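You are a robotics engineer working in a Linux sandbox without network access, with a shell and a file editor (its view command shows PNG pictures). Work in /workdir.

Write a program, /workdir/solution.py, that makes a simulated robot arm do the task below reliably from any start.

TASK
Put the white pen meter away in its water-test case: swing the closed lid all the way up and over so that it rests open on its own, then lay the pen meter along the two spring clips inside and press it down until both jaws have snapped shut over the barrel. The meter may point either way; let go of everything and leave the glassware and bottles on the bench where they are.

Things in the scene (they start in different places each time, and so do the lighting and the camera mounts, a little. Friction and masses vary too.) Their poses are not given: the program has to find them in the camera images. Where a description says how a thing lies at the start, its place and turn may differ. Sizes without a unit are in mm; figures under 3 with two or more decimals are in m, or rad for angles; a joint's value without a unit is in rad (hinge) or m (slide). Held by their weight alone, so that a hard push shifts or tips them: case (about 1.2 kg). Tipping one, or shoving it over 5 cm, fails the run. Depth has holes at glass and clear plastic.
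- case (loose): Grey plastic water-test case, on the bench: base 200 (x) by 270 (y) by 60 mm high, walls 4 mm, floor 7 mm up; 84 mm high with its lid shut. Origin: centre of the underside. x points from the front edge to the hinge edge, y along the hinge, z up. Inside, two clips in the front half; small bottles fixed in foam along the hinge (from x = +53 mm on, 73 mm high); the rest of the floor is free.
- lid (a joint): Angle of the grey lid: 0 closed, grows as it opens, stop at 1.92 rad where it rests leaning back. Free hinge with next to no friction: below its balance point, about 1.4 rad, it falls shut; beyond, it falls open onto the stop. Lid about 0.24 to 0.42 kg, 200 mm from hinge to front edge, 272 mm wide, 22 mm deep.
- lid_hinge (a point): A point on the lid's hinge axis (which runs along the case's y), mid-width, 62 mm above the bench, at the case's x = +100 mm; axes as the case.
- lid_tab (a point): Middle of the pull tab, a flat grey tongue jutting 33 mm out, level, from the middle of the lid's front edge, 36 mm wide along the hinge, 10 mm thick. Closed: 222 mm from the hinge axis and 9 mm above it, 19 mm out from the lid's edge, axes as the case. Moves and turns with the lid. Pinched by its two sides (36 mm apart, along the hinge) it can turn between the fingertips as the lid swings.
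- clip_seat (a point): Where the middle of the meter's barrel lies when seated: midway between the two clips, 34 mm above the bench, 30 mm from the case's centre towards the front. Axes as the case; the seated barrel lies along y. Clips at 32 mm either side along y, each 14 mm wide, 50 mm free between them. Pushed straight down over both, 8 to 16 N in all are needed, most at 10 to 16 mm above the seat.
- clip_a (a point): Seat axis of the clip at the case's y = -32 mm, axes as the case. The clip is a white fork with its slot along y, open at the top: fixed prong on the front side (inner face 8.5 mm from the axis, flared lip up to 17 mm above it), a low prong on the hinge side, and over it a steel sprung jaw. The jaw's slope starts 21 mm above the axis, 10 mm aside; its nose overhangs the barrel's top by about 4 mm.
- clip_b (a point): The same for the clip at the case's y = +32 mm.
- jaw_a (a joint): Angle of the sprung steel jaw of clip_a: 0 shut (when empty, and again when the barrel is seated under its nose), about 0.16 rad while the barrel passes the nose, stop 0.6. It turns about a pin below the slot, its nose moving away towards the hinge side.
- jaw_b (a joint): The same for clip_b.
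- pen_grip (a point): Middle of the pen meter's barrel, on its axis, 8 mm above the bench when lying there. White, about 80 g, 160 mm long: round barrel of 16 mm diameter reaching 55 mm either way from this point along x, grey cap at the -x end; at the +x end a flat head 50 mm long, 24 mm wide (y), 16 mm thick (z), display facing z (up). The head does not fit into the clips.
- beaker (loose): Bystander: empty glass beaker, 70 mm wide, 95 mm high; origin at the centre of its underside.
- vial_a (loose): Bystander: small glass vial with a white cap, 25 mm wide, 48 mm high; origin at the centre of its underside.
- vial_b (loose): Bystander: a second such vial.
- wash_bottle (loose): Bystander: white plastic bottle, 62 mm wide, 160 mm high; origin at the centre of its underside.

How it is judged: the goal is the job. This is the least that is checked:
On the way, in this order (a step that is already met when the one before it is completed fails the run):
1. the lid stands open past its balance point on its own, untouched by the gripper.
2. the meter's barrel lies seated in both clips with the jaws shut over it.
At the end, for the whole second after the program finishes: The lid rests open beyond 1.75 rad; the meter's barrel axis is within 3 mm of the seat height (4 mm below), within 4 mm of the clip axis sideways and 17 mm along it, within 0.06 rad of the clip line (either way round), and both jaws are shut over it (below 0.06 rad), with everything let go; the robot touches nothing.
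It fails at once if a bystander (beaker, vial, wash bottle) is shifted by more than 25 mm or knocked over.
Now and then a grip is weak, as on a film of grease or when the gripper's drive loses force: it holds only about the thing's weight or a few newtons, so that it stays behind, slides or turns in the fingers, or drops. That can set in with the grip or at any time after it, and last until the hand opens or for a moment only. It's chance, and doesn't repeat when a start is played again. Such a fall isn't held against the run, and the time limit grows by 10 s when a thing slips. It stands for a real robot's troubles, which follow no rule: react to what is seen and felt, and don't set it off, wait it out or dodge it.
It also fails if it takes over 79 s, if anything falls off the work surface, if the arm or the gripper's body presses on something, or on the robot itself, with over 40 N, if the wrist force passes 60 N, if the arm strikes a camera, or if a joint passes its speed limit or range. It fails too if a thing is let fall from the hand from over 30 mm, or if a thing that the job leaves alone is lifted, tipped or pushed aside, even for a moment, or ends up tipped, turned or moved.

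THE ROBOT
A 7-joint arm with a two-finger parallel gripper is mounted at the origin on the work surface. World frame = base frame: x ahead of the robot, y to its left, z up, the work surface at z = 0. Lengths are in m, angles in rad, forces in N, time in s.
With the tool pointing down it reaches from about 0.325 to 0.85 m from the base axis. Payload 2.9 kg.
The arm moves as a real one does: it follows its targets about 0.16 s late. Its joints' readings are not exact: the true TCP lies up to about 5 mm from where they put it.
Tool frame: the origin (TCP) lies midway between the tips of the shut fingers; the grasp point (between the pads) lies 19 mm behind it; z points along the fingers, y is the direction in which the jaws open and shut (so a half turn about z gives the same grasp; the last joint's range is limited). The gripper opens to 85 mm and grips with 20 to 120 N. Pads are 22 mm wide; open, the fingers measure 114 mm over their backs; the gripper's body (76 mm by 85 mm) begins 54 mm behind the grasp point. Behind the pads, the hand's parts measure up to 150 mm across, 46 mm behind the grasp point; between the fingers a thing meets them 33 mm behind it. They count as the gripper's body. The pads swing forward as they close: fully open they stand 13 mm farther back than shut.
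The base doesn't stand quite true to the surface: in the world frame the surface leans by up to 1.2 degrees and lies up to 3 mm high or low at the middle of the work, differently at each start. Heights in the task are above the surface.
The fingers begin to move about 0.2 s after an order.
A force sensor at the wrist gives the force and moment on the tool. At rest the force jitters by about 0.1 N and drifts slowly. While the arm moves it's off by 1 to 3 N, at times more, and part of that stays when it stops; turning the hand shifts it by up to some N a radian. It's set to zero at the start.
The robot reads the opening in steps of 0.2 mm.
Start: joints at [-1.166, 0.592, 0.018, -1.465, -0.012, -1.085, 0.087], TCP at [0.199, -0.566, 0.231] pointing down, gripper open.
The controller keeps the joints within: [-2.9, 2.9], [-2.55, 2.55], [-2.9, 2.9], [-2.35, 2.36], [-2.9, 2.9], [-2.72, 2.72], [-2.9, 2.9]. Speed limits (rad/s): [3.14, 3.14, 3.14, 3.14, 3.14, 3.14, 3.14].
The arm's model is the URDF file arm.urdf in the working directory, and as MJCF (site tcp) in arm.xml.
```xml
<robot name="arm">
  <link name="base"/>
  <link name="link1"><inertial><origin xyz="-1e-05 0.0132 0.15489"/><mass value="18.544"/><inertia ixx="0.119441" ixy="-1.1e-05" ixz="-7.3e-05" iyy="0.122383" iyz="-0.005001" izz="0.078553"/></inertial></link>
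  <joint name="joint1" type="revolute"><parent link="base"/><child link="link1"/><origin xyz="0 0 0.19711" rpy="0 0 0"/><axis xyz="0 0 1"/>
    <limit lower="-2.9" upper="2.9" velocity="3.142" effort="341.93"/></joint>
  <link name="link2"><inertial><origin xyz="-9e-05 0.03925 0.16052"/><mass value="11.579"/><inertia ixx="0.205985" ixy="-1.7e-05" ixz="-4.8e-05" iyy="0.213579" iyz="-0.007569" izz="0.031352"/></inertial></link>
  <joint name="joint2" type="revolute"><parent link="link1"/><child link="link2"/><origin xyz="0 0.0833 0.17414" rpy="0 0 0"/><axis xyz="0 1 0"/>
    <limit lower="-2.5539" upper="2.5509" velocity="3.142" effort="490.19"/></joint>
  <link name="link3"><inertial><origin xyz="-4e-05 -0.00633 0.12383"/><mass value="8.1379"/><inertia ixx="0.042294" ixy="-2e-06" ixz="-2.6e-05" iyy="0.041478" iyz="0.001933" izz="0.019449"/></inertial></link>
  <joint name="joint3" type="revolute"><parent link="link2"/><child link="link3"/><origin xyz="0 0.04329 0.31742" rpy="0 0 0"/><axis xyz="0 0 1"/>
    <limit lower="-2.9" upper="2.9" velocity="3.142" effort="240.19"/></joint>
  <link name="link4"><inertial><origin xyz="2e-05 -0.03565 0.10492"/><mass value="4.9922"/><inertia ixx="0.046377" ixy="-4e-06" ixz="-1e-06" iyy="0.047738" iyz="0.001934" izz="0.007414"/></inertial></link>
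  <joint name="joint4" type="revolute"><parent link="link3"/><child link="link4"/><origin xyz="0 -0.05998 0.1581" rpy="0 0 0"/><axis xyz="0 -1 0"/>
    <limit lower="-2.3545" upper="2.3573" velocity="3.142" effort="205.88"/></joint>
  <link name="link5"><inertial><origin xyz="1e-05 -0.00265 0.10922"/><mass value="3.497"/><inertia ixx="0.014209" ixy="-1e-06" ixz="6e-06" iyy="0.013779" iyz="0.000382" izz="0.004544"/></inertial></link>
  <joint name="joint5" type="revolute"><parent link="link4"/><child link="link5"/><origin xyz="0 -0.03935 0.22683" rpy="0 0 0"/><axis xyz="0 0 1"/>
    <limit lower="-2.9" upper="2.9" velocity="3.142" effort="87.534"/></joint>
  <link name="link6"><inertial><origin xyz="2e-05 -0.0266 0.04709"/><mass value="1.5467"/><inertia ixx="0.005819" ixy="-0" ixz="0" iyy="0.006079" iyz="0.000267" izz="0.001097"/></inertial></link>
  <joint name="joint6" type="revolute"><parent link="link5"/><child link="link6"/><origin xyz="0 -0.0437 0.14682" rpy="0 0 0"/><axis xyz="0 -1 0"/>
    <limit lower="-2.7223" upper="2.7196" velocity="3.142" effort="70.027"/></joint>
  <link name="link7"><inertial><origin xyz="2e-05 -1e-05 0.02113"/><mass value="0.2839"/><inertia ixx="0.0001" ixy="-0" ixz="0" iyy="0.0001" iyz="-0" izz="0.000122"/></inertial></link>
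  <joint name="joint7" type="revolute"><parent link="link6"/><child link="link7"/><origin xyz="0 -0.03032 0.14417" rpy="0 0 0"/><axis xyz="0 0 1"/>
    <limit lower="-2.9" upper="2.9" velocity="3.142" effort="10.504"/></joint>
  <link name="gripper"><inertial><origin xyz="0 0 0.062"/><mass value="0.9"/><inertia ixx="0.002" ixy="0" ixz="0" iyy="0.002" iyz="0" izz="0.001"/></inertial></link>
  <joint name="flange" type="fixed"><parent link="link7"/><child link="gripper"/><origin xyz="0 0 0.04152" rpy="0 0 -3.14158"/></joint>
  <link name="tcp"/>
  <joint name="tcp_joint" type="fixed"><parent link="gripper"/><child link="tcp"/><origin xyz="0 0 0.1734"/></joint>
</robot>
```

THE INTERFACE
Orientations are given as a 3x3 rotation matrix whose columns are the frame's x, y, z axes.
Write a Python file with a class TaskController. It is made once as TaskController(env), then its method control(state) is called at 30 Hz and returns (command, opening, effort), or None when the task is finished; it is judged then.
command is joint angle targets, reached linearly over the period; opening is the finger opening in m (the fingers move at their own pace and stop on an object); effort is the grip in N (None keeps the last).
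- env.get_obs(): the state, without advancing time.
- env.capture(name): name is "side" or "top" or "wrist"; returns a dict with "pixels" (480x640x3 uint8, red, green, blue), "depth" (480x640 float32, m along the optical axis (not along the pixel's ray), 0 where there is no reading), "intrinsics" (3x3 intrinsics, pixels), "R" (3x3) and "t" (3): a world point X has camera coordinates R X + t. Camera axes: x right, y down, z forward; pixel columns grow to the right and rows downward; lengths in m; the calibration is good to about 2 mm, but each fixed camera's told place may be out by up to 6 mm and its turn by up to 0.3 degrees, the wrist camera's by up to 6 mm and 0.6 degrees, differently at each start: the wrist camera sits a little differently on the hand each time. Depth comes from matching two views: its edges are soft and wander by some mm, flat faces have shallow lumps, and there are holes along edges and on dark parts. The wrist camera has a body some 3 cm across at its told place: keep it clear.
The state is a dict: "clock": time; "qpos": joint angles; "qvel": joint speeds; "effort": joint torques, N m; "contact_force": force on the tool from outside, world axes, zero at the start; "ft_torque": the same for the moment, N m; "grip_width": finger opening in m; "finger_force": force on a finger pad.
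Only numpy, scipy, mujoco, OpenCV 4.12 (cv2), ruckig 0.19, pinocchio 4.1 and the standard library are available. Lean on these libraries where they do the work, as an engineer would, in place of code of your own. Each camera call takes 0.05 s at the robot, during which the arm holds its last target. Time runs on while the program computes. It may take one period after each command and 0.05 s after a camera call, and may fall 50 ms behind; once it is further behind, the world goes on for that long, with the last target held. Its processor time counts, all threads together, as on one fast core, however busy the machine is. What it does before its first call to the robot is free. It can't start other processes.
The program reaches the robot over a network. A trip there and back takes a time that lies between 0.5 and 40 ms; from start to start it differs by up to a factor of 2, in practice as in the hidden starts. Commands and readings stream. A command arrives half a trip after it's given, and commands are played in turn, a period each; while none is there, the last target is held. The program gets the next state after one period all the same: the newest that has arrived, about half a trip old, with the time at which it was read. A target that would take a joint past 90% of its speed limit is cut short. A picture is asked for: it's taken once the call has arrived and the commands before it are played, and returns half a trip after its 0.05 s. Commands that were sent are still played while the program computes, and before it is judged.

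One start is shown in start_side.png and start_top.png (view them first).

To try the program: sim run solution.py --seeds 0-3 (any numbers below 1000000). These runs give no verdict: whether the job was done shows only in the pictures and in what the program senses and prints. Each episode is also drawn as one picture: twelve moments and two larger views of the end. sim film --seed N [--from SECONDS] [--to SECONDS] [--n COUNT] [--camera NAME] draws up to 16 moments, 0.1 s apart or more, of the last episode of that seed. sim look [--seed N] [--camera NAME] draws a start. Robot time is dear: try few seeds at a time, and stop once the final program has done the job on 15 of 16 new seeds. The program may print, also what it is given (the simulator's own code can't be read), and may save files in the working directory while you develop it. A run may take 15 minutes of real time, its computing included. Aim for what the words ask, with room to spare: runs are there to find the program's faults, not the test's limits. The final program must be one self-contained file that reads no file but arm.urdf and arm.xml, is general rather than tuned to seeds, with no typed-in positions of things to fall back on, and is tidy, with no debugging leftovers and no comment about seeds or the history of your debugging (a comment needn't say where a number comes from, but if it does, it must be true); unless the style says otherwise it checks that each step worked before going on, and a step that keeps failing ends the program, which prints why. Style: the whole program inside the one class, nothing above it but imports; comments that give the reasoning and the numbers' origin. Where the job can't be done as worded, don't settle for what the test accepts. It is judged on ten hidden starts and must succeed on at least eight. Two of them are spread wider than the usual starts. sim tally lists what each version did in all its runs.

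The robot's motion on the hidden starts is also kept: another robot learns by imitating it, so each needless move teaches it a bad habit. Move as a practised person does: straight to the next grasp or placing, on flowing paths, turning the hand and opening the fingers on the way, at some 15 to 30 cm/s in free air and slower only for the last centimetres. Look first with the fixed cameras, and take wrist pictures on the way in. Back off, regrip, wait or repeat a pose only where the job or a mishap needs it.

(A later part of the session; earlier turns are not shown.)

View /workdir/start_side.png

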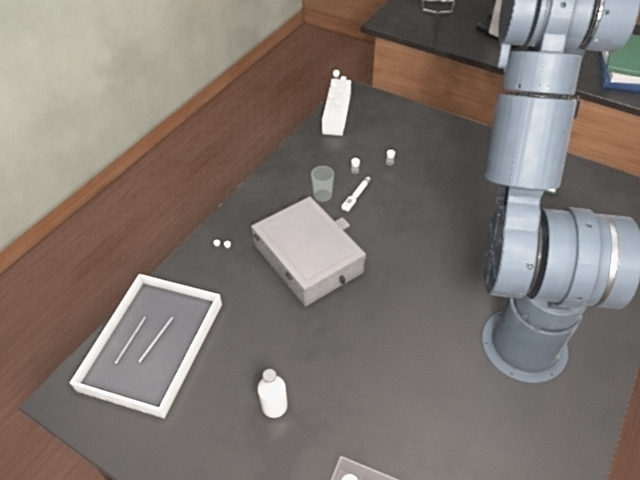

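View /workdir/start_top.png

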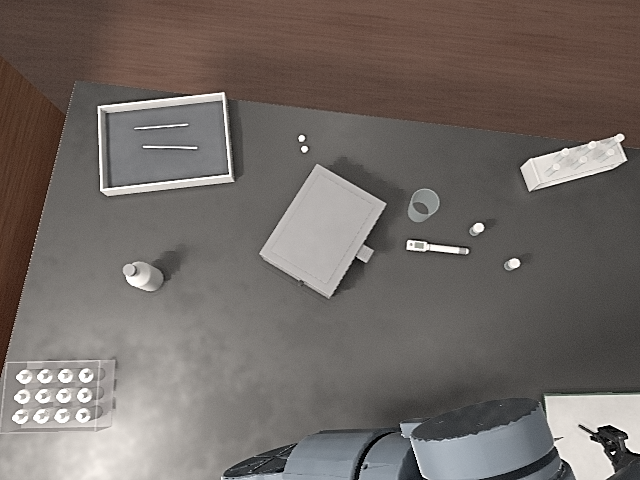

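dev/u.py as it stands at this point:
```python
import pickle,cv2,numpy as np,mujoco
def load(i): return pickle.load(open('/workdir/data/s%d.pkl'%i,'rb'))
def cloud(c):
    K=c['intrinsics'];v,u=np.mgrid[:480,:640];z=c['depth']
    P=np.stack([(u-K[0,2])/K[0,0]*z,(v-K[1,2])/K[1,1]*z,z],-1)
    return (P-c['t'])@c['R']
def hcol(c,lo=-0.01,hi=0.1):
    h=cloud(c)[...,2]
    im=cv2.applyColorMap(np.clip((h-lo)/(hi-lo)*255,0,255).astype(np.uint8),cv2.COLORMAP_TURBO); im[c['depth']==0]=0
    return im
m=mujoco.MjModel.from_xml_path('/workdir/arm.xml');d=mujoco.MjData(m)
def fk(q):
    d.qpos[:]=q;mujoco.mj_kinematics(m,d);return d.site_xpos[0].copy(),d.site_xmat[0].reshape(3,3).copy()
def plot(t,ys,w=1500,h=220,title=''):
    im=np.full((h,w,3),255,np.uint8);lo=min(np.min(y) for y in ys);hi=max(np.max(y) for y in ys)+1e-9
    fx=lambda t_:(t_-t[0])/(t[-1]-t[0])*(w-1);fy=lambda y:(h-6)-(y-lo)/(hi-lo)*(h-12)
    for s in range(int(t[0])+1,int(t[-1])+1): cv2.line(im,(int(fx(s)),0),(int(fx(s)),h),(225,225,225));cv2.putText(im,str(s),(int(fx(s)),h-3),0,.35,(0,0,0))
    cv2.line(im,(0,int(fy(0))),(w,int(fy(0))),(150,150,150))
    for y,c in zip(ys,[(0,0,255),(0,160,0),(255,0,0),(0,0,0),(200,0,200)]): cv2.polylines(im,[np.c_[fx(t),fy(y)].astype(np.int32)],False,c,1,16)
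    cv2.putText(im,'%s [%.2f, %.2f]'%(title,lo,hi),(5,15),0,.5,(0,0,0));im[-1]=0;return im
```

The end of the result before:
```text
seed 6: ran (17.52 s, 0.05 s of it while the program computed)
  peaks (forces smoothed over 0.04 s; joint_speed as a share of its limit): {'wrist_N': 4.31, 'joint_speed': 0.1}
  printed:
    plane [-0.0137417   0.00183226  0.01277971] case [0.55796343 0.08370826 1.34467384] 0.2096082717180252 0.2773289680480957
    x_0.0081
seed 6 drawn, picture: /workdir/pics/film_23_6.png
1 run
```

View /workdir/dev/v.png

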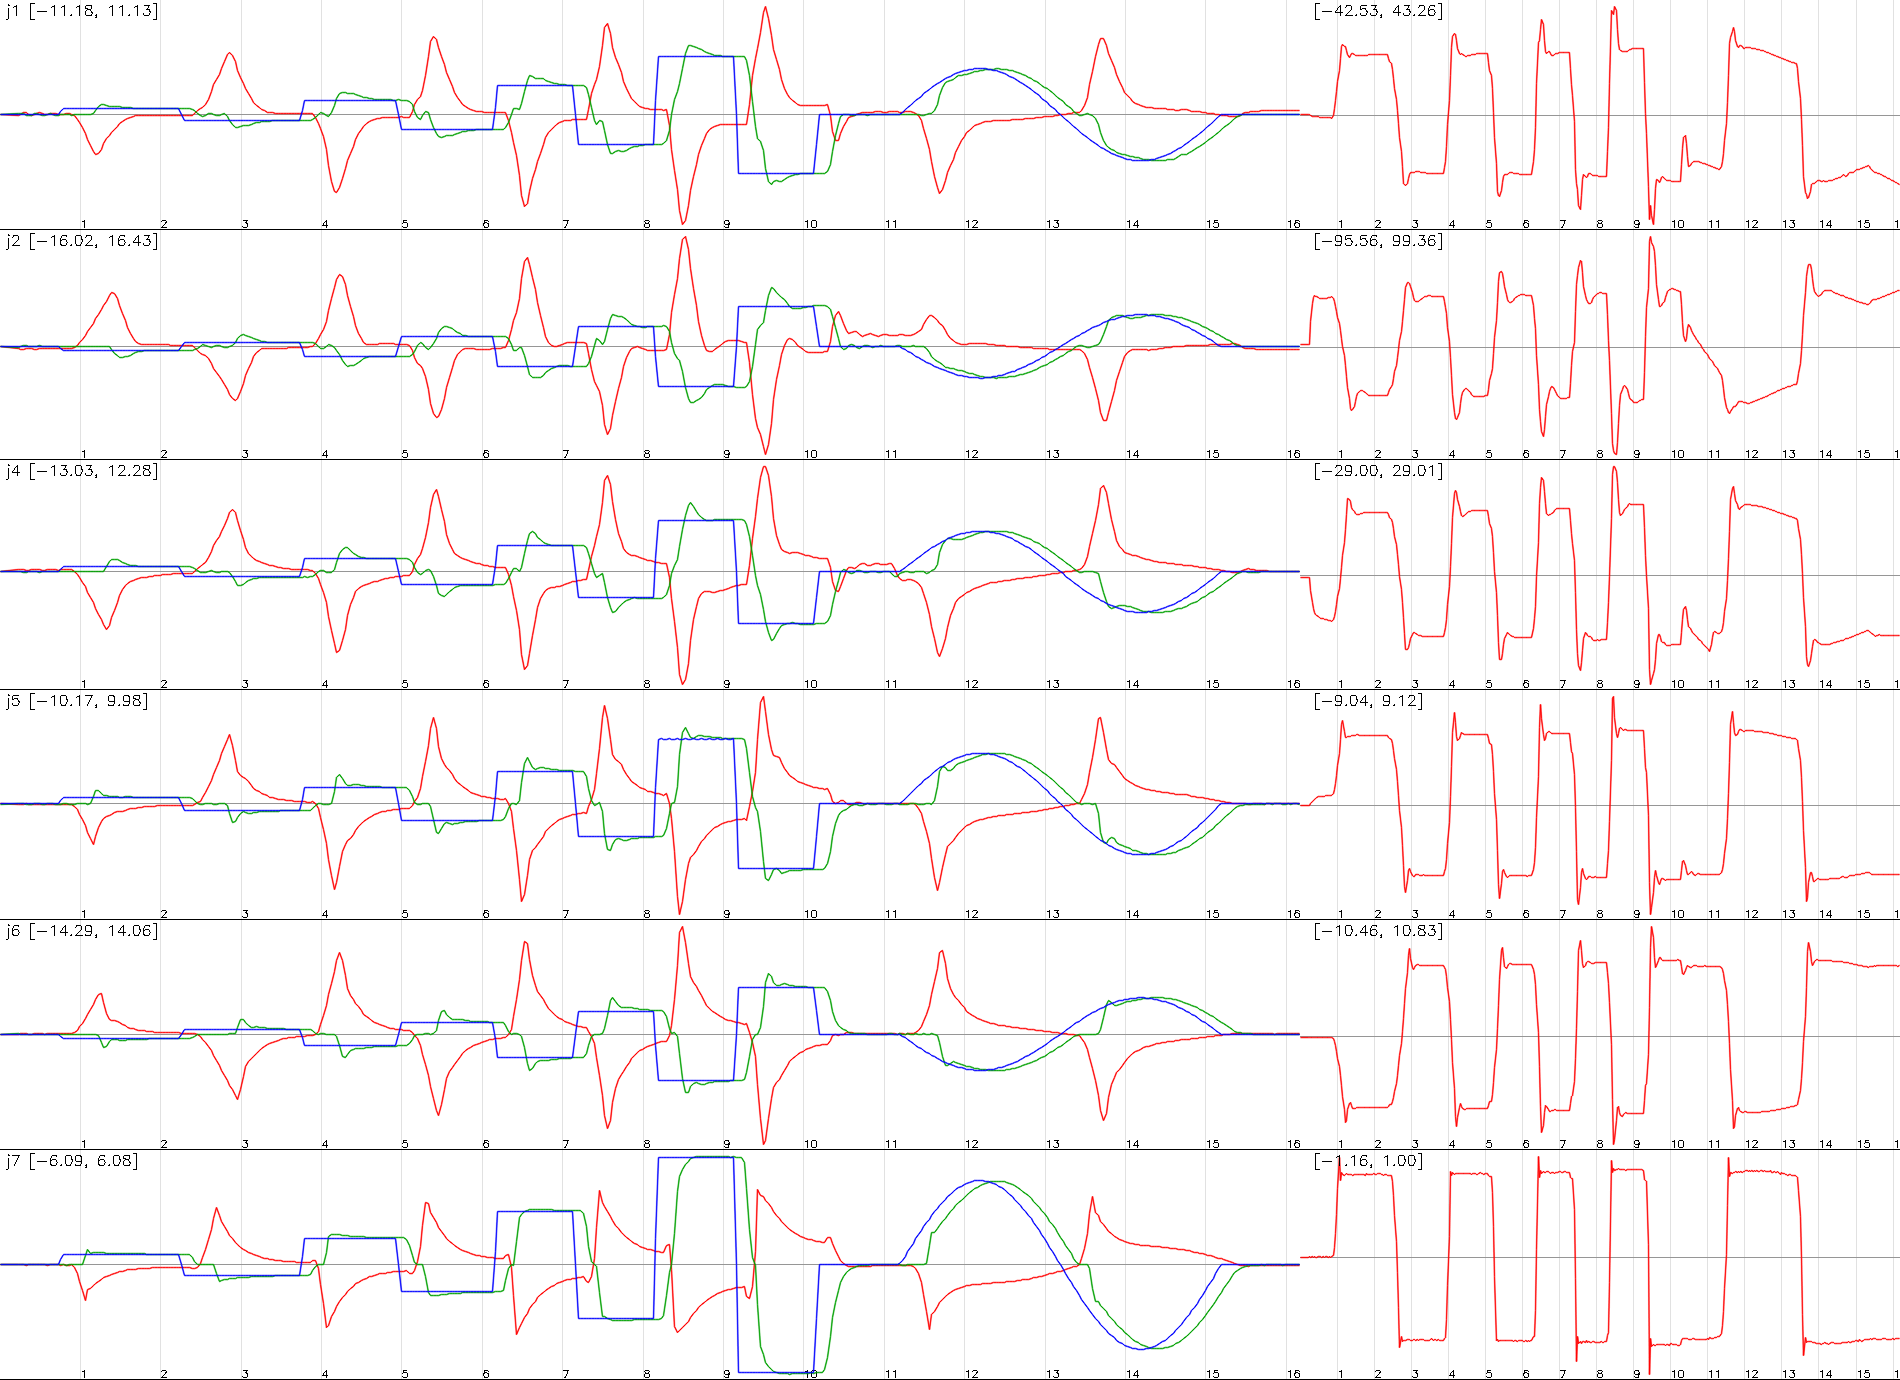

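```bash
cd /workdir/dev;python - <<'E'
from u import *
from scipy.signal import lfilter
np.set_printoptions(precision=3,suppress=True,linewidth=200)
def get(f):
    L=pickle.load(open('../data/'+f,'rb'))['log']
    t=np.array([l['clock'] for l in L]);q=np.array([l['qpos'] for l in L]);c=np.array([l['cmd'] for l in L]);ef=np.array([l['effort'] for l in L]);v=np.array([l['qvel'] for l in L])
    G=[]
    for x in q:
        d.qpos[:]=x;mujoco.mj_forward(m,d);G.append(d.qfrc_bias.copy())
    return t,q,c,ef-G,v
def ref(t,c,T,D):
    tc=np.r_[t[1:],t[-1]+1/30];tt=np.arange(0,t[-1],.002);cc=np.interp(tt,np.c_[tc-1/30+1e-3,tc].ravel(),np.c_[np.r_[c[0],c[:-1]],c].ravel())
    a=np.exp(-.002/T);y=lfilter([1-a],[1,-a],cc-cc[0])+cc[0];return np.interp(t-D,tt,y),np.interp(t-D,tt,np.gradient(y,tt))
t,q,c,ef,v=get('id6.pkl')
for j in (0,1,3,4,5,6):
    B=[]
    for T in np.arange(.05,.12,.01):
        for S in np.arange(.16,.2,.002):
            y,yd=ref(t,c[:,j],T,S-T);e=y-q[:,j];I=np.r_[0,np.cumsum((e[1:]+e[:-1])/2*np.diff(t))]
            A=np.c_[e,I,yd-v[:,j]][20:];b=ef[20:,j];A=A[4:]-A[:-4];b=b[4:]-b[:-4]
            w=np.linalg.lstsq(A,b,rcond=None)[0];B.append(((A@w-b).std()/b.std(),T,S,*w))
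    b=np.array(min(B));f=np.median(abs(ef[40:280,j]));print(j+1,b,'tau',b[3]/b[4],'f',f,'f/kp',f/b[3]*1000)
cols=[]
for f in('e4.pkl','e5.pkl'):
    t,q,c,ef,v=get(f)
    cols.append(np.vstack([plot(t,[(q[:,j]-ref(t,c[:,j],.09,.092)[0])*1000,v[:,j]*10,abs(v).max(1)*10],900,200,'j%d f %.1f'%(j+1,np.median(abs(ef[:,j])))) for j in (0,1,3,4,5,6)]))
cv2.imwrite('v.png',np.hstack(cols))
E
```

View /workdir/dev/v.png

```text
1 [    0.266     0.09      0.18   4437.028 14358.599   269.703] tau 0.30901541552914064 f 23.8582636366608 f/kp 5.37708152323679
2 [    0.229     0.08      0.178  6268.847 21978.821   356.298] tau 0.2852221740833131 f 43.8265184272131 f/kp 6.991160891931847
4 [    0.147     0.09      0.186  2691.942 11299.151   117.255] tau 0.23824286192163718 f 16.66657614252378 f/kp 6.191283303902557
5 [   0.074    0.1      0.186 1161.428 4735.077   25.422] tau 0.24528182229158105 f 5.864669304337819 f/kp 5.049531503788613
6 [   0.07     0.09     0.184  971.61  3813.165   22.44 ] tau 0.2548040919530969 f 6.998792054846991 f/kp 7.203292965076683
7 [   0.153    0.1      0.186  332.167 1411.865    1.565] tau 0.2352685814013702 f 0.8269463893727302 f/kp 2.489547404873825
```

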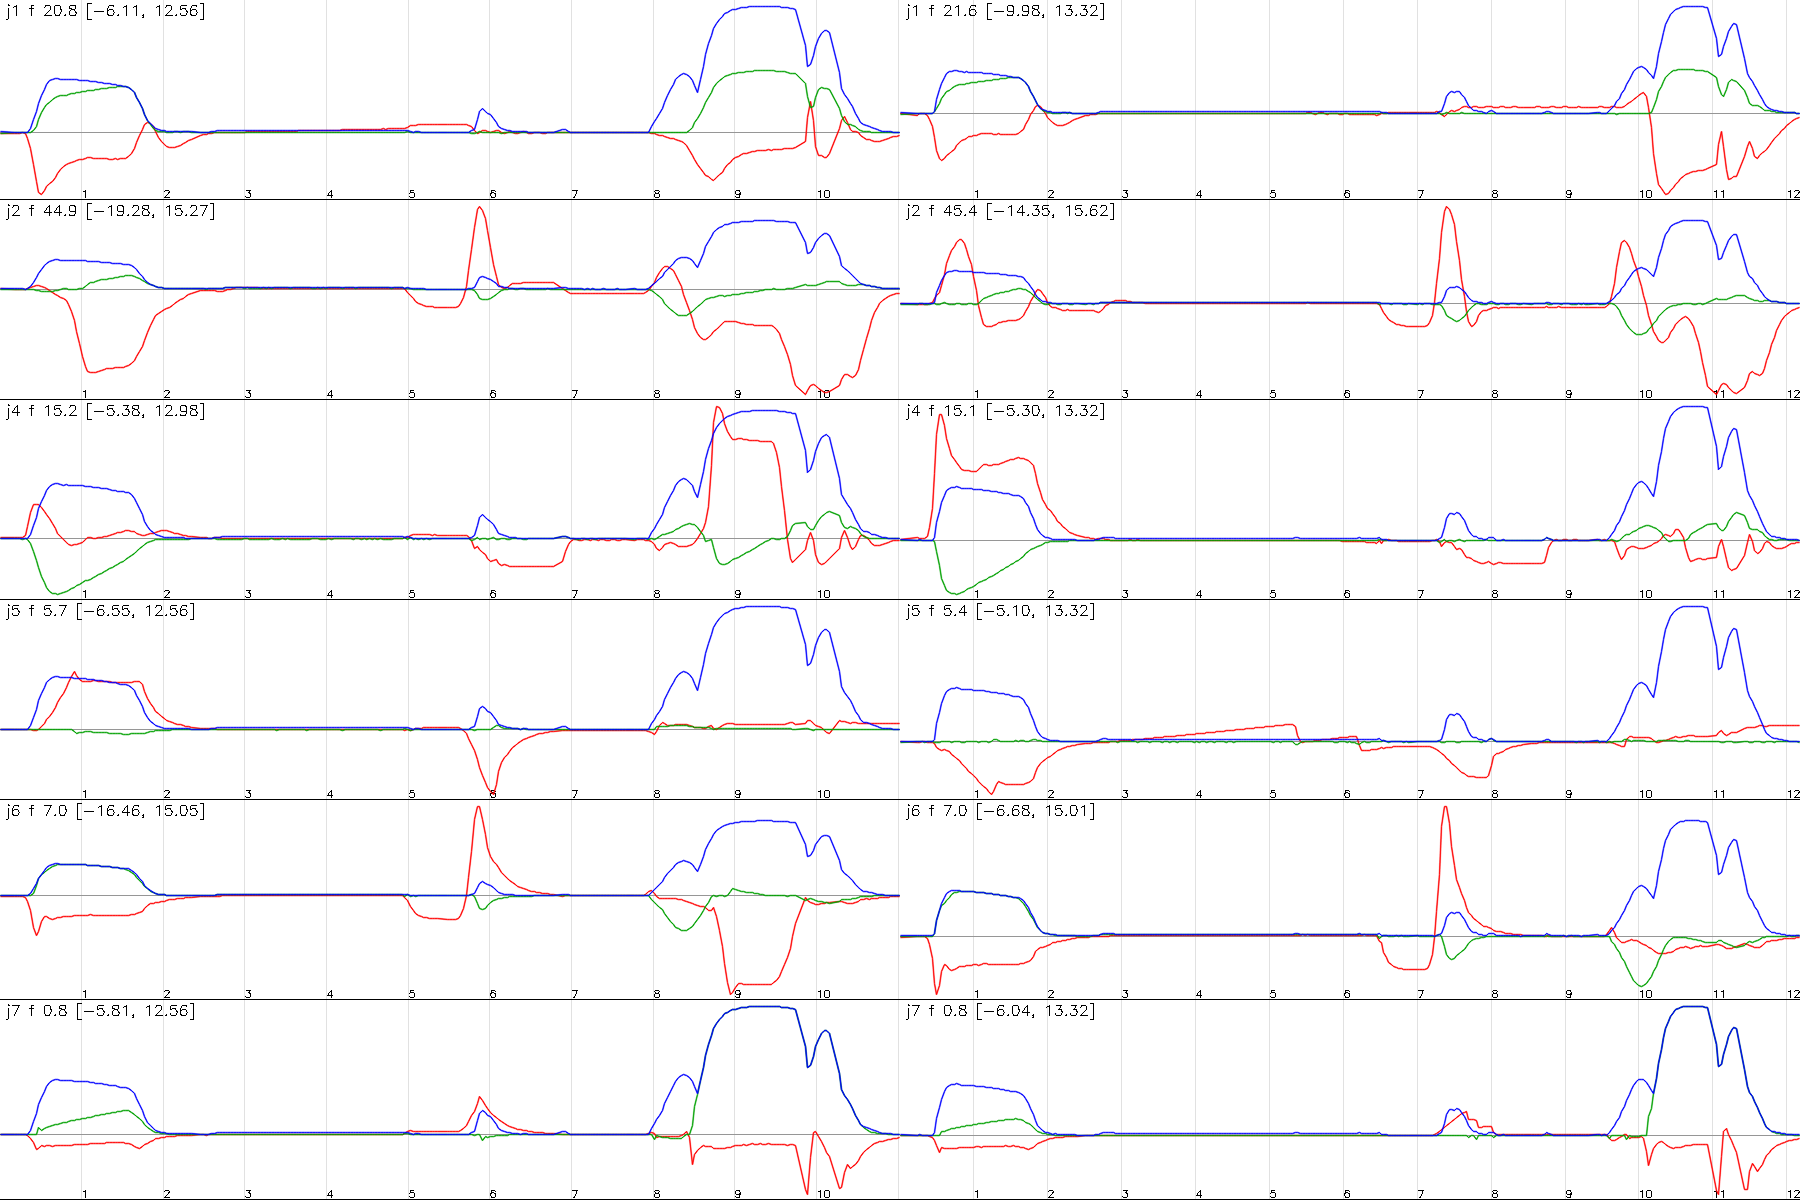

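```bash
cd /workdir; cat > solution.py <<'E'
import cv2
import mujoco
import numpy as np
from ruckig import InputParameter, OutputParameter, Result, Ruckig, Synchronization
from scipy import ndimage, optimize, stats
from scipy.spatial.transform import Rotation


class TaskController:
    DT = 1 / 30
    HINGE = np.array([0.100, 0.0, 0.062])
    TAB = np.array([-0.223, 0.0, 0.009])
    SEAT = np.array([-0.030, 0.0, 0.034])
    LID_TOP = 0.084
    FLOOR = 0.007
    RADIUS = 0.008
    LID_RELEASE = 1.89
    TAB_BITE = 0.011
    PEN_BITE = 0.0055
    TRAVEL = 0.125
    FAST = 0.28
    STICTION = np.array([4.5, 6.3, 0.0, 5.4, 4.5, 6.3, 2.2]) * 1e-3

    def __init__(self, env):
        cv2.setNumThreads(1)
        self.env = env
        self.model = mujoco.MjModel.from_xml_path("arm.xml")
        self.data = mujoco.MjData(self.model)
        self.otg, self.plan, self.next = Ruckig(6, self.DT), InputParameter(6), OutputParameter(6)
        self.plan.max_acceleration = [0.9] * 3 + [4.0] * 3
        self.plan.max_jerk = [6.0] * 3 + [25.0] * 3
        self.plan.synchronization = Synchronization.Phase
        self.bench_R, self.bench_p = np.eye(3), np.zeros(3)
        self.opening, self.effort = 0.085, 20.0
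        self.direction, self.absorbed = np.zeros(7), np.zeros(7)
        self.bars = self.pen_templates()
        self.script = self.job()

    def control(self, state):
        self.state = state
        try:
            next(self.script)
        except StopIteration:
            return None
        return self.q + self.friction_lead(), self.opening, self.effort

    def job(self):
        self.survey()
        yield from self.open_lid()
        yield from self.pick()

    def survey(self):
        self.q = self.state["qpos"].copy()
        self.q_before = self.q.copy()
        self.calibrate_wrist(self.env.capture("wrist"))
        top = self.env.capture("top")
        self.find_bench(top)
        p, R = self.hand()
        self.hold(np.r_[p, Rotation.from_matrix(R * [1, -1, -1]).as_euler("ZYX")])
        self.case = self.find_case(top)
        self.pen = self.spot_pen(top)

    def tab_pose(self, angle, lean=0.0, out=0.0):
        tab = self.TAB * (1 + out / np.linalg.norm(self.TAB))
        pivot = self.from_case(self.HINGE + Rotation.from_euler("y", angle).apply(tab))
        return self.grip_pose(pivot, [self.wrap(self.case[3] - np.pi), lean * angle / self.LID_RELEASE, 0], self.TAB_BITE)

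    def open_lid(self):
        self.opening, self.effort = 0.056, 20.0
        hover = self.tab_pose(0)
        hover[2] = 0.13
        yield from self.move(hover, blend=0.012)
        self.refine_tab(self.look())
        yield from self.move(self.tab_pose(0), 0.15)
        self.opening = 0.0
        yield from self.wait(0.5)
        otg, swing, out = Ruckig(1, self.DT), InputParameter(1), OutputParameter(1)
        swing.target_position = [self.LID_RELEASE]
        swing.max_velocity, swing.max_acceleration, swing.max_jerk = [0.8], [1.5], [6.0]
        while True:
            result = otg.update(swing, out)
            out.pass_to_input(swing)
            self.hold(self.tab_pose(out.new_position[0]))
            yield
            if result == Result.Finished:
                break
        self.opening = 0.05
        yield from self.wait(0.35)
        self.env.capture("side")

    def pick(self):
        here = self.pose()
        away = here.copy()
        away[:3] += self.from_case([-0.06, 0, 0.025]) - self.case[:3]
        yield from self.move(away, blend=0.04)
        centre, yaw = self.pen
        yaw = here[3] + self.wrap(2 * (yaw - here[3])) / 2
        self.opening = 0.04
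        yield from self.move(np.r_[centre[:2], 0.115, yaw, 0, 0], blend=0.012)
        picture = self.look()
        grip, axis = self.fit_pen(picture, *self.spot_pen(picture))
        print("pen", centre, yaw, grip, axis)
        yaw = yaw + self.wrap(2 * (np.arctan2(axis[1], axis[0]) - yaw)) / 2
        goal = self.grip_pose(grip, [yaw, 0, 0], self.PEN_BITE)
        yield from self.move(goal + [0, 0, 0.012, 0, 0, 0], 0.2, blend=0.004)
        yield from self.move(goal, 0.04)
        self.opening, self.effort = 0.0, 60.0
        yield from self.wait(0.5)
        self.look()
        goal[2] = self.TRAVEL
        yield from self.move(goal, blend=0.03)
        self.look()
        yaw = yaw + self.wrap(2 * (self.case[3] + np.pi / 2 - yaw)) / 2
        if abs(yaw) > 2.5:
            yaw -= np.sign(yaw) * np.pi
        goal = np.r_[self.from_case(self.SEAT + [0, 0, 0.06]), yaw, 0, 0]
        yield from self.move(goal, blend=0.04)
        self.look()
        yield from self.move(goal, blend=0.012)
        self.look()
        yield from self.move(goal)
        yield from self.wait(0.5)
        self.look()
        self.env.capture("top")

    # ------------------------------------------------------------------ motion

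    def move(self, goal, speed=FAST, blend=0.0):
        way = np.abs(goal[:3] - self.pose()[:3]) + 1e-9
        self.plan.max_velocity = [speed * way.max() / np.linalg.norm(way)] * 3 + [1.5] * 3
        self.plan.target_position = list(goal)
        while True:
            result = self.otg.update(self.plan, self.next)
            self.next.pass_to_input(self.plan)
            self.q = self.ik(self.pose(), self.q)
            yield
            if result == Result.Finished or np.linalg.norm(goal[:3] - self.pose()[:3]) < blend:
                return

    def wait(self, seconds):
        for _ in range(round(seconds / self.DT)):
            yield

    def hold(self, pose):
        self.plan.current_position = list(pose)
        self.plan.current_velocity = self.plan.current_acceleration = [0.0] * 6
        self.q = self.ik(pose, self.q)

    def friction_lead(self):
        step, self.q_before = self.q - self.q_before, self.q
        self.direction = np.clip(self.direction + step / 0.001, -1, 1)
        lead = self.STICTION * self.direction - self.absorbed
        if np.abs(step).max() < 0.3 * self.DT:
            self.absorbed += lead * self.DT / 0.25
        return lead

    # -------------------------------------------------------------- kinematics

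    @staticmethod
    def wrap(angle):
        return (angle + np.pi) % (2 * np.pi) - np.pi

    @staticmethod
    def orientation(angles):
        return Rotation.from_euler("ZYX", angles).as_matrix() * [1, -1, -1]

    def pose(self):
        return np.array(self.plan.current_position)

    def grip_pose(self, point, angles, bite):
        return np.r_[point + bite * self.orientation(angles)[:, 2], angles]

    def from_case(self, points):
        return Rotation.from_euler("z", self.case[3]).apply(points) + self.case[:3]

    def to_case(self, points):
        return (points - self.case[:3]) @ Rotation.from_euler("z", self.case[3]).as_matrix()

    def fk(self, q):
        self.data.qpos[:] = q
        mujoco.mj_kinematics(self.model, self.data)
        tcp = self.data.site("tcp")
        return self.bench_R.T @ (tcp.xpos - self.bench_p), self.bench_R.T @ tcp.xmat.reshape(3, 3)

    def hand(self):
        return self.fk(self.state["qpos"])

    def ik(self, pose, q):
        goal_R, J = self.orientation(pose[3:]), np.zeros((6, 7))
        for _ in range(3):
            p, R = self.fk(q)
            turn = Rotation.from_matrix(goal_R @ R.T).as_rotvec()
            error = np.r_[self.bench_R @ (pose[:3] - p), self.bench_R @ turn]
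            mujoco.mj_comPos(self.model, self.data)
            mujoco.mj_jacSite(self.model, self.data, J[:3], J[3:], self.model.site("tcp").id)
            J[:, 2] = 0
            q = q + J.T @ np.linalg.solve(J @ J.T + 1e-4 * np.eye(6), error)
        return q

    # -------------------------------------------------------------- perception

    @staticmethod
    def peak(values, width):
        counts, edges = np.histogram(values, np.arange(values.min() - width, values.max() + width, width / 2))
        centre = edges[np.convolve(counts, [1, 2, 1], "same").argmax()] + width / 4
        for _ in range(3):
            centre = values[np.abs(values - centre) < width].mean()
        return centre

    @staticmethod
    def disc(size):
        return cv2.getStructuringElement(cv2.MORPH_ELLIPSE, (size, size))

    @staticmethod
    def camera_points(picture, stride=1):
        K, z = picture["intrinsics"], picture["depth"][::stride, ::stride]
        v, u = np.ogrid[:480:stride, :640:stride]
        return np.dstack([(u - K[0, 2]) / K[0, 0] * z, (v - K[1, 2]) / K[1, 1] * z, z])

    def cloud(self, picture, stride=1):
        R = picture["R"]
        return (self.camera_points(picture, stride) - (picture["t"] + R @ self.bench_p)) @ (R @ self.bench_R)

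    def calibrate_wrist(self, picture):
        p, R = self.hand()
        self.eye_R = picture["R"] @ R
        eye = R.T @ (-picture["R"].T @ picture["t"] - p)
        points = self.camera_points(picture)[picture["depth"] > 0] @ self.eye_R + eye
        pads = points[np.abs(points[:, 2] + 0.032) < 0.008]
        finger = (picture["depth"] < 0.22).astype(np.float32)
        corners = []
        for side in (-1, 1):
            x, y = pads[pads[:, 1] * side > 0, :2].T
            flank, face = self.peak(x, 0.001), self.peak(y, 0.001)
            face = np.median(y[(np.abs(x - flank + 0.0095) < 0.0055) & (np.abs(y - face) < 0.002)])
            flank = np.median(x[(np.abs((y - face) * side - 0.00325) < 0.00175) & (np.abs(x - flank) < 0.002)])
            ys, zs = np.meshgrid(face + side * np.linspace(0.001, 0.005, 9), np.linspace(-0.028, 0, 140))
            strip = np.c_[np.full(ys.size, flank), ys.ravel(), zs.ravel()]
            u, v, w = picture["intrinsics"] @ self.eye_R @ (strip - eye).T
            covered = ndimage.map_coordinates(finger, [v / w, u / w], order=1).mean()
            corners.append([flank, face, -0.028 * (1 - covered)])
        self.eye_error = np.mean(corners, axis=0) - [0.0105, 0.0, -0.016]
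        self.eye = eye - self.eye_error

    def look(self):
        return self.prepare(self.env.capture("wrist"))

    def prepare(self, picture):
        picture = dict(picture, t=picture["t"] + self.eye_R @ self.eye_error)
        x, y, z = np.moveaxis(self.camera_points(picture, 2) @ self.eye_R + self.eye, 2, 0)
        seen = picture["depth"][::2, ::2] > 0
        fingers = (np.abs(x) < 0.014 - 0.3 * z) & (z < 0) & (np.abs(y) > self.state["grip_width"] / 2 - 0.001)
        own = seen & (fingers | ((z < -0.045) & (x < 0.045)))
        keep = seen & (cv2.dilate(own.astype(np.uint8), self.disc(7)) == 0)
        picture["points"] = self.cloud(picture, 2)[keep]
        picture["grey"] = picture["pixels"][::2, ::2, 1][keep]
        return picture

    def find_bench(self, picture):
        x, y, z = self.cloud(picture, 4).reshape(-1, 3).T
        terms = np.c_[x, y, np.ones_like(x)]
        work, plane = (x > 0.2) & (np.hypot(x, y) < 0.95), np.zeros(3)
        for gate in (0.03, 0.012, 0.007, 0.005, 0.005):
            flat = work & (np.abs(terms @ plane - z) < gate)
            plane = np.linalg.lstsq(terms[flat], z[flat], rcond=None)[0]
        self.bench_R = Rotation.from_rotvec([plane[1], -plane[0], 0]).as_matrix()
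        self.bench_p = np.array([0, 0, plane[2]])
        seen = picture["depth"] > 0
        picture["points"], picture["grey"] = self.cloud(picture)[seen], picture["pixels"][..., 1][seen]

    CELL = 0.004

    def plan_view(self, picture):
        points, grey = picture["points"], picture["grey"]
        keep = (np.abs(points[:, 2] - 0.05) < 0.07) & (np.hypot(points[:, 0], points[:, 1]) < 1.0)
        points, grey = points[keep], grey[keep]
        corner = points[:, :2].min(axis=0)
        cells = np.rint((points[:, :2] - corner) / self.CELL).astype(int)
        shape = cells.max(axis=0) + 1
        index = np.ravel_multi_index(cells.T, shape)
        count, height, light = (np.bincount(index, w, shape.prod()).reshape(shape) for w in (None, points[:, 2], grey))
        gap, nearest = ndimage.distance_transform_edt(count == 0, return_indices=True)
        height, light = ((total / np.maximum(count, 1))[tuple(nearest)].astype(np.float32) for total in (height, light))
        return corner, height, light, gap < 1.5

    def find_case(self, picture):
        corner, height, _, seen = self.plan_view(picture)
        high = (seen & (np.abs(height - 0.08) < 0.018)).astype(np.uint8)
        lids = cv2.morphologyEx(cv2.morphologyEx(high, cv2.MORPH_CLOSE, self.disc(3)), cv2.MORPH_OPEN, self.disc(21))
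        outlines = cv2.findContours(lids, cv2.RETR_EXTERNAL, cv2.CHAIN_APPROX_NONE)[0]
        boxes = [cv2.minAreaRect(np.ascontiguousarray(o[..., ::-1])) for o in outlines]
        misfit = [np.abs(np.sort(box[1]) * self.CELL - [0.203, 0.272]).max() for box in boxes]
        centre, (a, b), degrees = boxes[np.argmin(misfit)]
        yaw = np.radians(degrees) + (np.pi / 2 if a > b else 0)
        x, y = ((np.argwhere(high) - centre) * self.CELL @ self.orientation([yaw, 0, 0])[:2, :2]).T
        tab = x[(np.abs(y) < 0.018) & (np.abs(np.abs(x) - 0.122) < 0.012)]
        return np.r_[corner + np.array(centre) * self.CELL, 0, self.wrap(yaw + np.pi * (tab.sum() > 0))]

    def refine_tab(self, picture):
        old = self.case.copy()
        x, y, z = self.to_case(picture["points"]).T
        self.case[2] += self.peak(z[np.abs(z) < 0.02], 0.002)
        x, y, z = self.to_case(picture["points"]).T
        print("lid top", self.peak(z[(np.abs(z - 0.084) < 0.02) & (x > -0.09)], 0.002))
        wall = (np.abs(x + 0.1) < 0.03) & (np.abs(y) < 0.115) & (np.abs(y) > 0.035) & (np.abs(z - 0.032) < 0.02)
        slope, front = stats.siegelslopes(x[wall][::8], y[wall][::8])
        self.case = np.r_[self.from_case([front + 0.1, 0, 0]), self.case[3] - slope]
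        x, y, z = self.to_case(picture["points"]).T
        tab = (np.abs(x + 0.125) < 0.018) & (np.abs(y) < 0.045) & (np.abs(z - 0.076) < 0.004)
        print("tab", wall.sum(), tab.sum(), np.percentile(x[tab], [1, 99]), np.percentile(y[tab], [1, 99]), np.median(z[tab]),
              "edge", np.percentile(x[np.abs(z - 0.083) < 0.003], 1))
        self.case[:3] = self.from_case([0, y[tab].mean(), 0])
        print("case", old, self.case - old)

    def pen_templates(self):
        x, y = np.mgrid[-24:25, -24:25] * self.CELL
        bars = []
        for yaw in np.arange(0, np.pi, np.pi / 36):
            along, across = np.abs(x * np.cos(yaw) + y * np.sin(yaw)), np.abs(y * np.cos(yaw) - x * np.sin(yaw))
            core = (along < 0.078) * np.clip((0.007 - across) / self.CELL, 0, 1)
            rim = ((along < 0.078) & (np.abs(across - 0.02) < 0.004)) | ((np.abs(along - 0.092) < 0.006) & (across < 0.01))
            bars.append((yaw, (core / core.sum() - rim / rim.sum()).astype(np.float32)))
        return bars

    def spot_pen(self, picture):
        corner, height, light, seen = self.plan_view(picture)
        ridge = cv2.morphologyEx(height, cv2.MORPH_TOPHAT, self.disc(11))
        white = cv2.morphologyEx(light, cv2.MORPH_TOPHAT, self.disc(11))
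        likely = np.clip(ridge / 0.010, 0, 1) * np.clip(0.4 + white / 100, 0, 1) * seen
        likely = cv2.morphologyEx(likely, cv2.MORPH_OPEN, self.disc(3))
        scores = np.array([cv2.filter2D(likely, -1, bar, borderType=cv2.BORDER_CONSTANT) for _, bar in self.bars])
        x, y = corner[:, None, None] + np.indices(height.shape) * self.CELL
        scores *= np.abs(np.hypot(x, y) - 0.59) < 0.29
        turn, i, j = np.unravel_index(scores.argmax(), scores.shape)
        self.dbg = likely, scores
        return np.array([x[i, j], y[i, j], height[i, j] - self.RADIUS]), self.bars[turn][0]

    def fit_pen(self, picture, centre, yaw):
        R = Rotation.from_euler("z", yaw).as_matrix()
        points = (picture["points"] - centre) @ R
        x, y, z = points[(np.abs(points[:, 0]) < 0.14) & (np.abs(points[:, 1]) < 0.022)].T
        crest = (np.abs(x) < 0.07) & (np.abs(y) < 0.005)
        tops, edges, _ = stats.binned_statistic(x[crest], z[crest], "max", np.arange(-0.07, 0.071, 0.004))
        seen = np.isfinite(tops)
        slope, top = stats.siegelslopes(tops[seen], edges[:-1][seen] + 0.002)
        line = np.array([0, 0, top - self.RADIUS, slope])

        def offsets(line, k=slice(None)):
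            return y[k] - line[0] - line[1] * x[k], (z[k] - line[2] - line[3] * x[k]) / np.hypot(1, line[3])

        for _ in range(2):
            across, up = offsets(line)
            back = (np.abs(up - 0.007) < 0.003) & (np.abs(x) < 0.08) & (np.abs(across) < 0.016)
            line[1], line[0] = np.polyfit(x[back], y[back], 1)
        across, up = offsets(line)
        along = (x + (z - line[2]) * line[3]) / np.hypot(1, line[3])
        vote = np.where(np.abs(up - 0.0075) < 0.004, 1.0, -1.0 * (up < 0.0035))
        bins = np.arange(-0.2, 0.2001, 0.002)
        core, wings = (np.r_[0, np.nancumsum(stats.binned_statistic(along[k], vote[k], "mean", bins)[0])]
                       for k in (np.abs(across) < 0.005, np.abs(np.abs(across) - 0.0095) < 0.001))
        shift, sign = (g.ravel() for g in np.meshgrid(np.arange(-0.07, 0.07, 0.001), [-1, 1]))

        def votes(total, start, end):
            return sign * (np.interp(shift + sign * end, bins, total) - np.interp(shift + sign * start, bins, total))

        best = np.argmax(votes(core, -0.055, 0.105) + votes(wings, 0.055, 0.105))
        barrel = np.flatnonzero((np.abs(along - shift[best]) < 0.05) & (up > 0.002) & (np.hypot(across, up) < 0.011))
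        fit = optimize.least_squares(lambda l: np.hypot(*offsets(l, barrel)) - self.RADIUS, line, loss="soft_l1", f_scale=0.0005, max_nfev=8)
        print("fit", line, fit.x, len(barrel), np.abs(fit.fun).mean(), shift[best], sign[best])
        axis = np.array([1, line[1], line[3]])
        axis /= np.linalg.norm(axis)
        return centre + R @ ([0, line[0], line[2]] + shift[best] * axis), sign[best] * R @ axis
E
cat > dev/rec.py <<'E'
import pickle,time,traceback
exec(open('/workdir/solution.py').read())
np.set_printoptions(precision=4,suppress=True,linewidth=200)
Base=TaskController
class Env:
    def __init__(s,e,c): s.e=e;s.c=c
    def get_obs(s): return s.e.get_obs()
    def capture(s,n):
        p=s.e.capture(n);s.c.pics.append(dict(p,name=n,st=s.c.state,case=np.copy(getattr(s.c,'case',0))));return p
class TaskController(Base):
    def __init__(s,env):
        s.log=[];s.pics=[];Base.__init__(s,Env(env,s))
    def control(s,st):
        t0=time.process_time()
        try: r=Base.control(s,st)
        except Exception: print(traceback.format_exc());r=None
        if r is None:
            fn='/workdir/data/x_%.5f.pkl'%s.pics[1]['t'][0];print(fn)
            pickle.dump(dict(log=s.log,pics=s.pics,case=getattr(s,'case',0)),open(fn,'wb'))
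        else:
            g=s.script;tag=[]
            while g is not None and hasattr(g,'gi_code'): tag.append(g.gi_code.co_name);g=g.gi_yieldfrom
            s.log.append(dict(st,cmd=r[0],q=s.q,pose=s.pose(),tcp=s.hand()[0],open=r[1],tag='/'.join(tag[1:]),cpu=time.process_time()-t0,case=s.case.copy()))
        return r
E
cat > dev/go.sh <<'E'
cd /workdir; sim run ${2:-dev/rec.py} --seeds $1 > dev/log.txt; python - <<'P'
import re,os
t=open('/workdir/dev/log.txt').read()
for b in re.split(r'(?m)^(?=seed \d+:)',t):
    m=re.match(r'seed (\d+):.*?(/workdir/data/x_\S+)',b,re.S)
    if m and os.path.exists(m[2]): os.rename(m[2],'/workdir/data/r%s.pkl'%m[1])
P
grep -v -e '/data/x_' -e 'printed:' dev/log.txt | sed 's/(forces smoothed.*limit)//'
E
cat > dev/off.py <<'E'
import sys,os,time;os.chdir('/workdir');sys.path[:0]=['/workdir','/workdir/dev']
from u import *
from solution import TaskController
np.set_printoptions(precision=4,suppress=True,linewidth=200)
def ctl(D):
    class E:
        capture=lambda s,n:dict(D[n])
    c=TaskController(E());c.state=D['st'];c.survey();return c
def run(i):
    X=pickle.load(open('/workdir/data/r%s.pkl'%i,'rb'));p=X['pics']
    return X,ctl(dict(wrist=p[0],top=p[1],st=p[0]['st']))
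E
python - <<'E'
import sys;sys.path.insert(0,'dev')
from off import *
ims=[]
for i in range(20):
    D=load(i);t=time.time();c=ctl(D);t=time.time()-t
    L,S=c.dbg;M=S.max(0);a,b=np.unravel_index(M.argmax(),M.shape);s=M.max();M[max(a-25,0):a+25,max(b-25,0):b+25]=0
    print(i,'%.2f'%t,c.case,c.pen,'%.2f %.2f'%(s,M.max()),c.eye_error)
E
```

```text
0 0.28 [0.5864 0.0251 0.     1.0958] (array([ 0.5386, -0.3196,  0.0063]), np.float64(1.7453292519943295)) 0.91 0.81 [-0.0027  0.0023 -0.0013]
1 0.27 [0.4537 0.1386 0.     1.8623] (array([ 0.4986, -0.375 ,  0.0085]), np.float64(0.4363323129985824)) 0.87 0.79 [-0.0019 -0.0039 -0.0015]
2 0.28 [0.6408 0.1085 0.     1.1526] (array([ 0.4605, -0.1905,  0.0038]), np.float64(0.2617993877991494)) 0.86 0.78 [-0.0041  0.001   0.0016]
3 0.28 [ 0.6433 -0.0088  0.      1.5708] (array([ 0.4373, -0.4068,  0.0008]), np.float64(0.08726646259971647)) 0.87 0.63 [ 0.0015  0.0007 -0.0033]
4 0.28 [0.5418 0.1962 0.     1.1071] (array([ 0.5646, -0.2002,  0.0056]), np.float64(0.0)) 0.87 0.82 [0.0019 0.0004 0.0038]
5 0.28 [0.5718 0.0392 0.     1.3258] (array([ 0.5078, -0.4328,  0.0103]), np.float64(2.007128639793479)) 0.92 0.76 [0.0042 0.0016 0.0037]
6 0.28 [0.5597 0.0844 0.     1.3473] (array([ 0.5398, -0.3045,  0.007 ]), np.float64(2.007128639793479)) 0.91 0.80 [ 0.0005  0.0022 -0.0038]
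7 0.28 [0.504  0.1707 0.     1.2793] (array([ 0.4981, -0.293 ,  0.0064]), np.float64(0.6981317007977318)) 0.86 0.71 [ 0.0004 -0.0012 -0.0003]
8 0.28 [0.4547 0.0896 0.     1.7258] (array([ 0.5043, -0.3912,  0.0014]), np.float64(1.5707963267948966)) 0.82 0.70 [-0.0005 -0.0018 -0.002 ]
9 0.28 [0.5106 0.1874 0.     1.7234] (array([ 0.515 , -0.1981,  0.0015]), np.float64(0.7853981633974483)) 0.87 0.82 [ 0.0005  0.0026 -0.001 ]
10 0.29 [0.5388 0.0397 0.     1.2278] (array([ 0.461 , -0.3688,  0.0038]), np.float64(1.48352986419518)) 0.88 0.78 [-0.0026 -0.0035  0.003 ]
11 0.28 [0.628  0.0722 0.     1.1071] (array([ 0.462 , -0.3198,  0.0041]), np.float64(2.792526803190927)) 0.89 0.79 [-0.0041  0.0016  0.0026]
12 0.28 [0.4606 0.1947 0.     1.2036] (array([ 0.5379, -0.2487,  0.0055]), np.float64(0.5235987755982988)) 0.88 0.65 [ 0.0023  0.     -0.0024]
13 0.29 [0.6153 0.0156 0.     1.2925] (array([ 0.4863, -0.209 ,  0.0098]), np.float64(2.443460952792061)) 0.87 0.67 [ 0.0002  0.003  -0.0017]
14 0.28 [0.6536 0.0015 0.     1.8063] (array([ 0.6384, -0.1999,  0.0058]), np.float64(0.5235987755982988)) 0.83 0.77 [-0.002   0.0018  0.0001]
15 0.28 [0.5198 0.0851 0.     1.1071] (array([ 0.4746, -0.2733,  0.003 ]), np.float64(0.08726646259971647)) 0.81 0.68 [ 0.0018 -0.005  -0.004 ]
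16 0.27 [0.4819 0.1932 0.     1.3567] (array([ 0.5836, -0.2614,  0.0084]), np.float64(2.792526803190927)) 0.87 0.83 [-0.0026 -0.0008 -0.003 ]
17 0.27 [0.523  0.1039 0.     1.4181] (array([ 0.4505, -0.1562,  0.0043]), np.float64(0.7853981633974483)) 0.87 0.62 [ 0.0043 -0.0008 -0.0039]
18 0.28 [0.6533 0.0699 0.     1.1777] (array([ 0.5555, -0.1779,  0.0047]), np.float64(2.792526803190927)) 0.86 0.71 [-0.0027  0.0012 -0.0039]
19 0.29 [0.5759 0.1746 0.     1.1233] (array([0.7028, 0.5273, 0.0253]), np.float64(1.832595714594046)) 0.80 0.80 [-0.001  -0.0028  0.0008]
```

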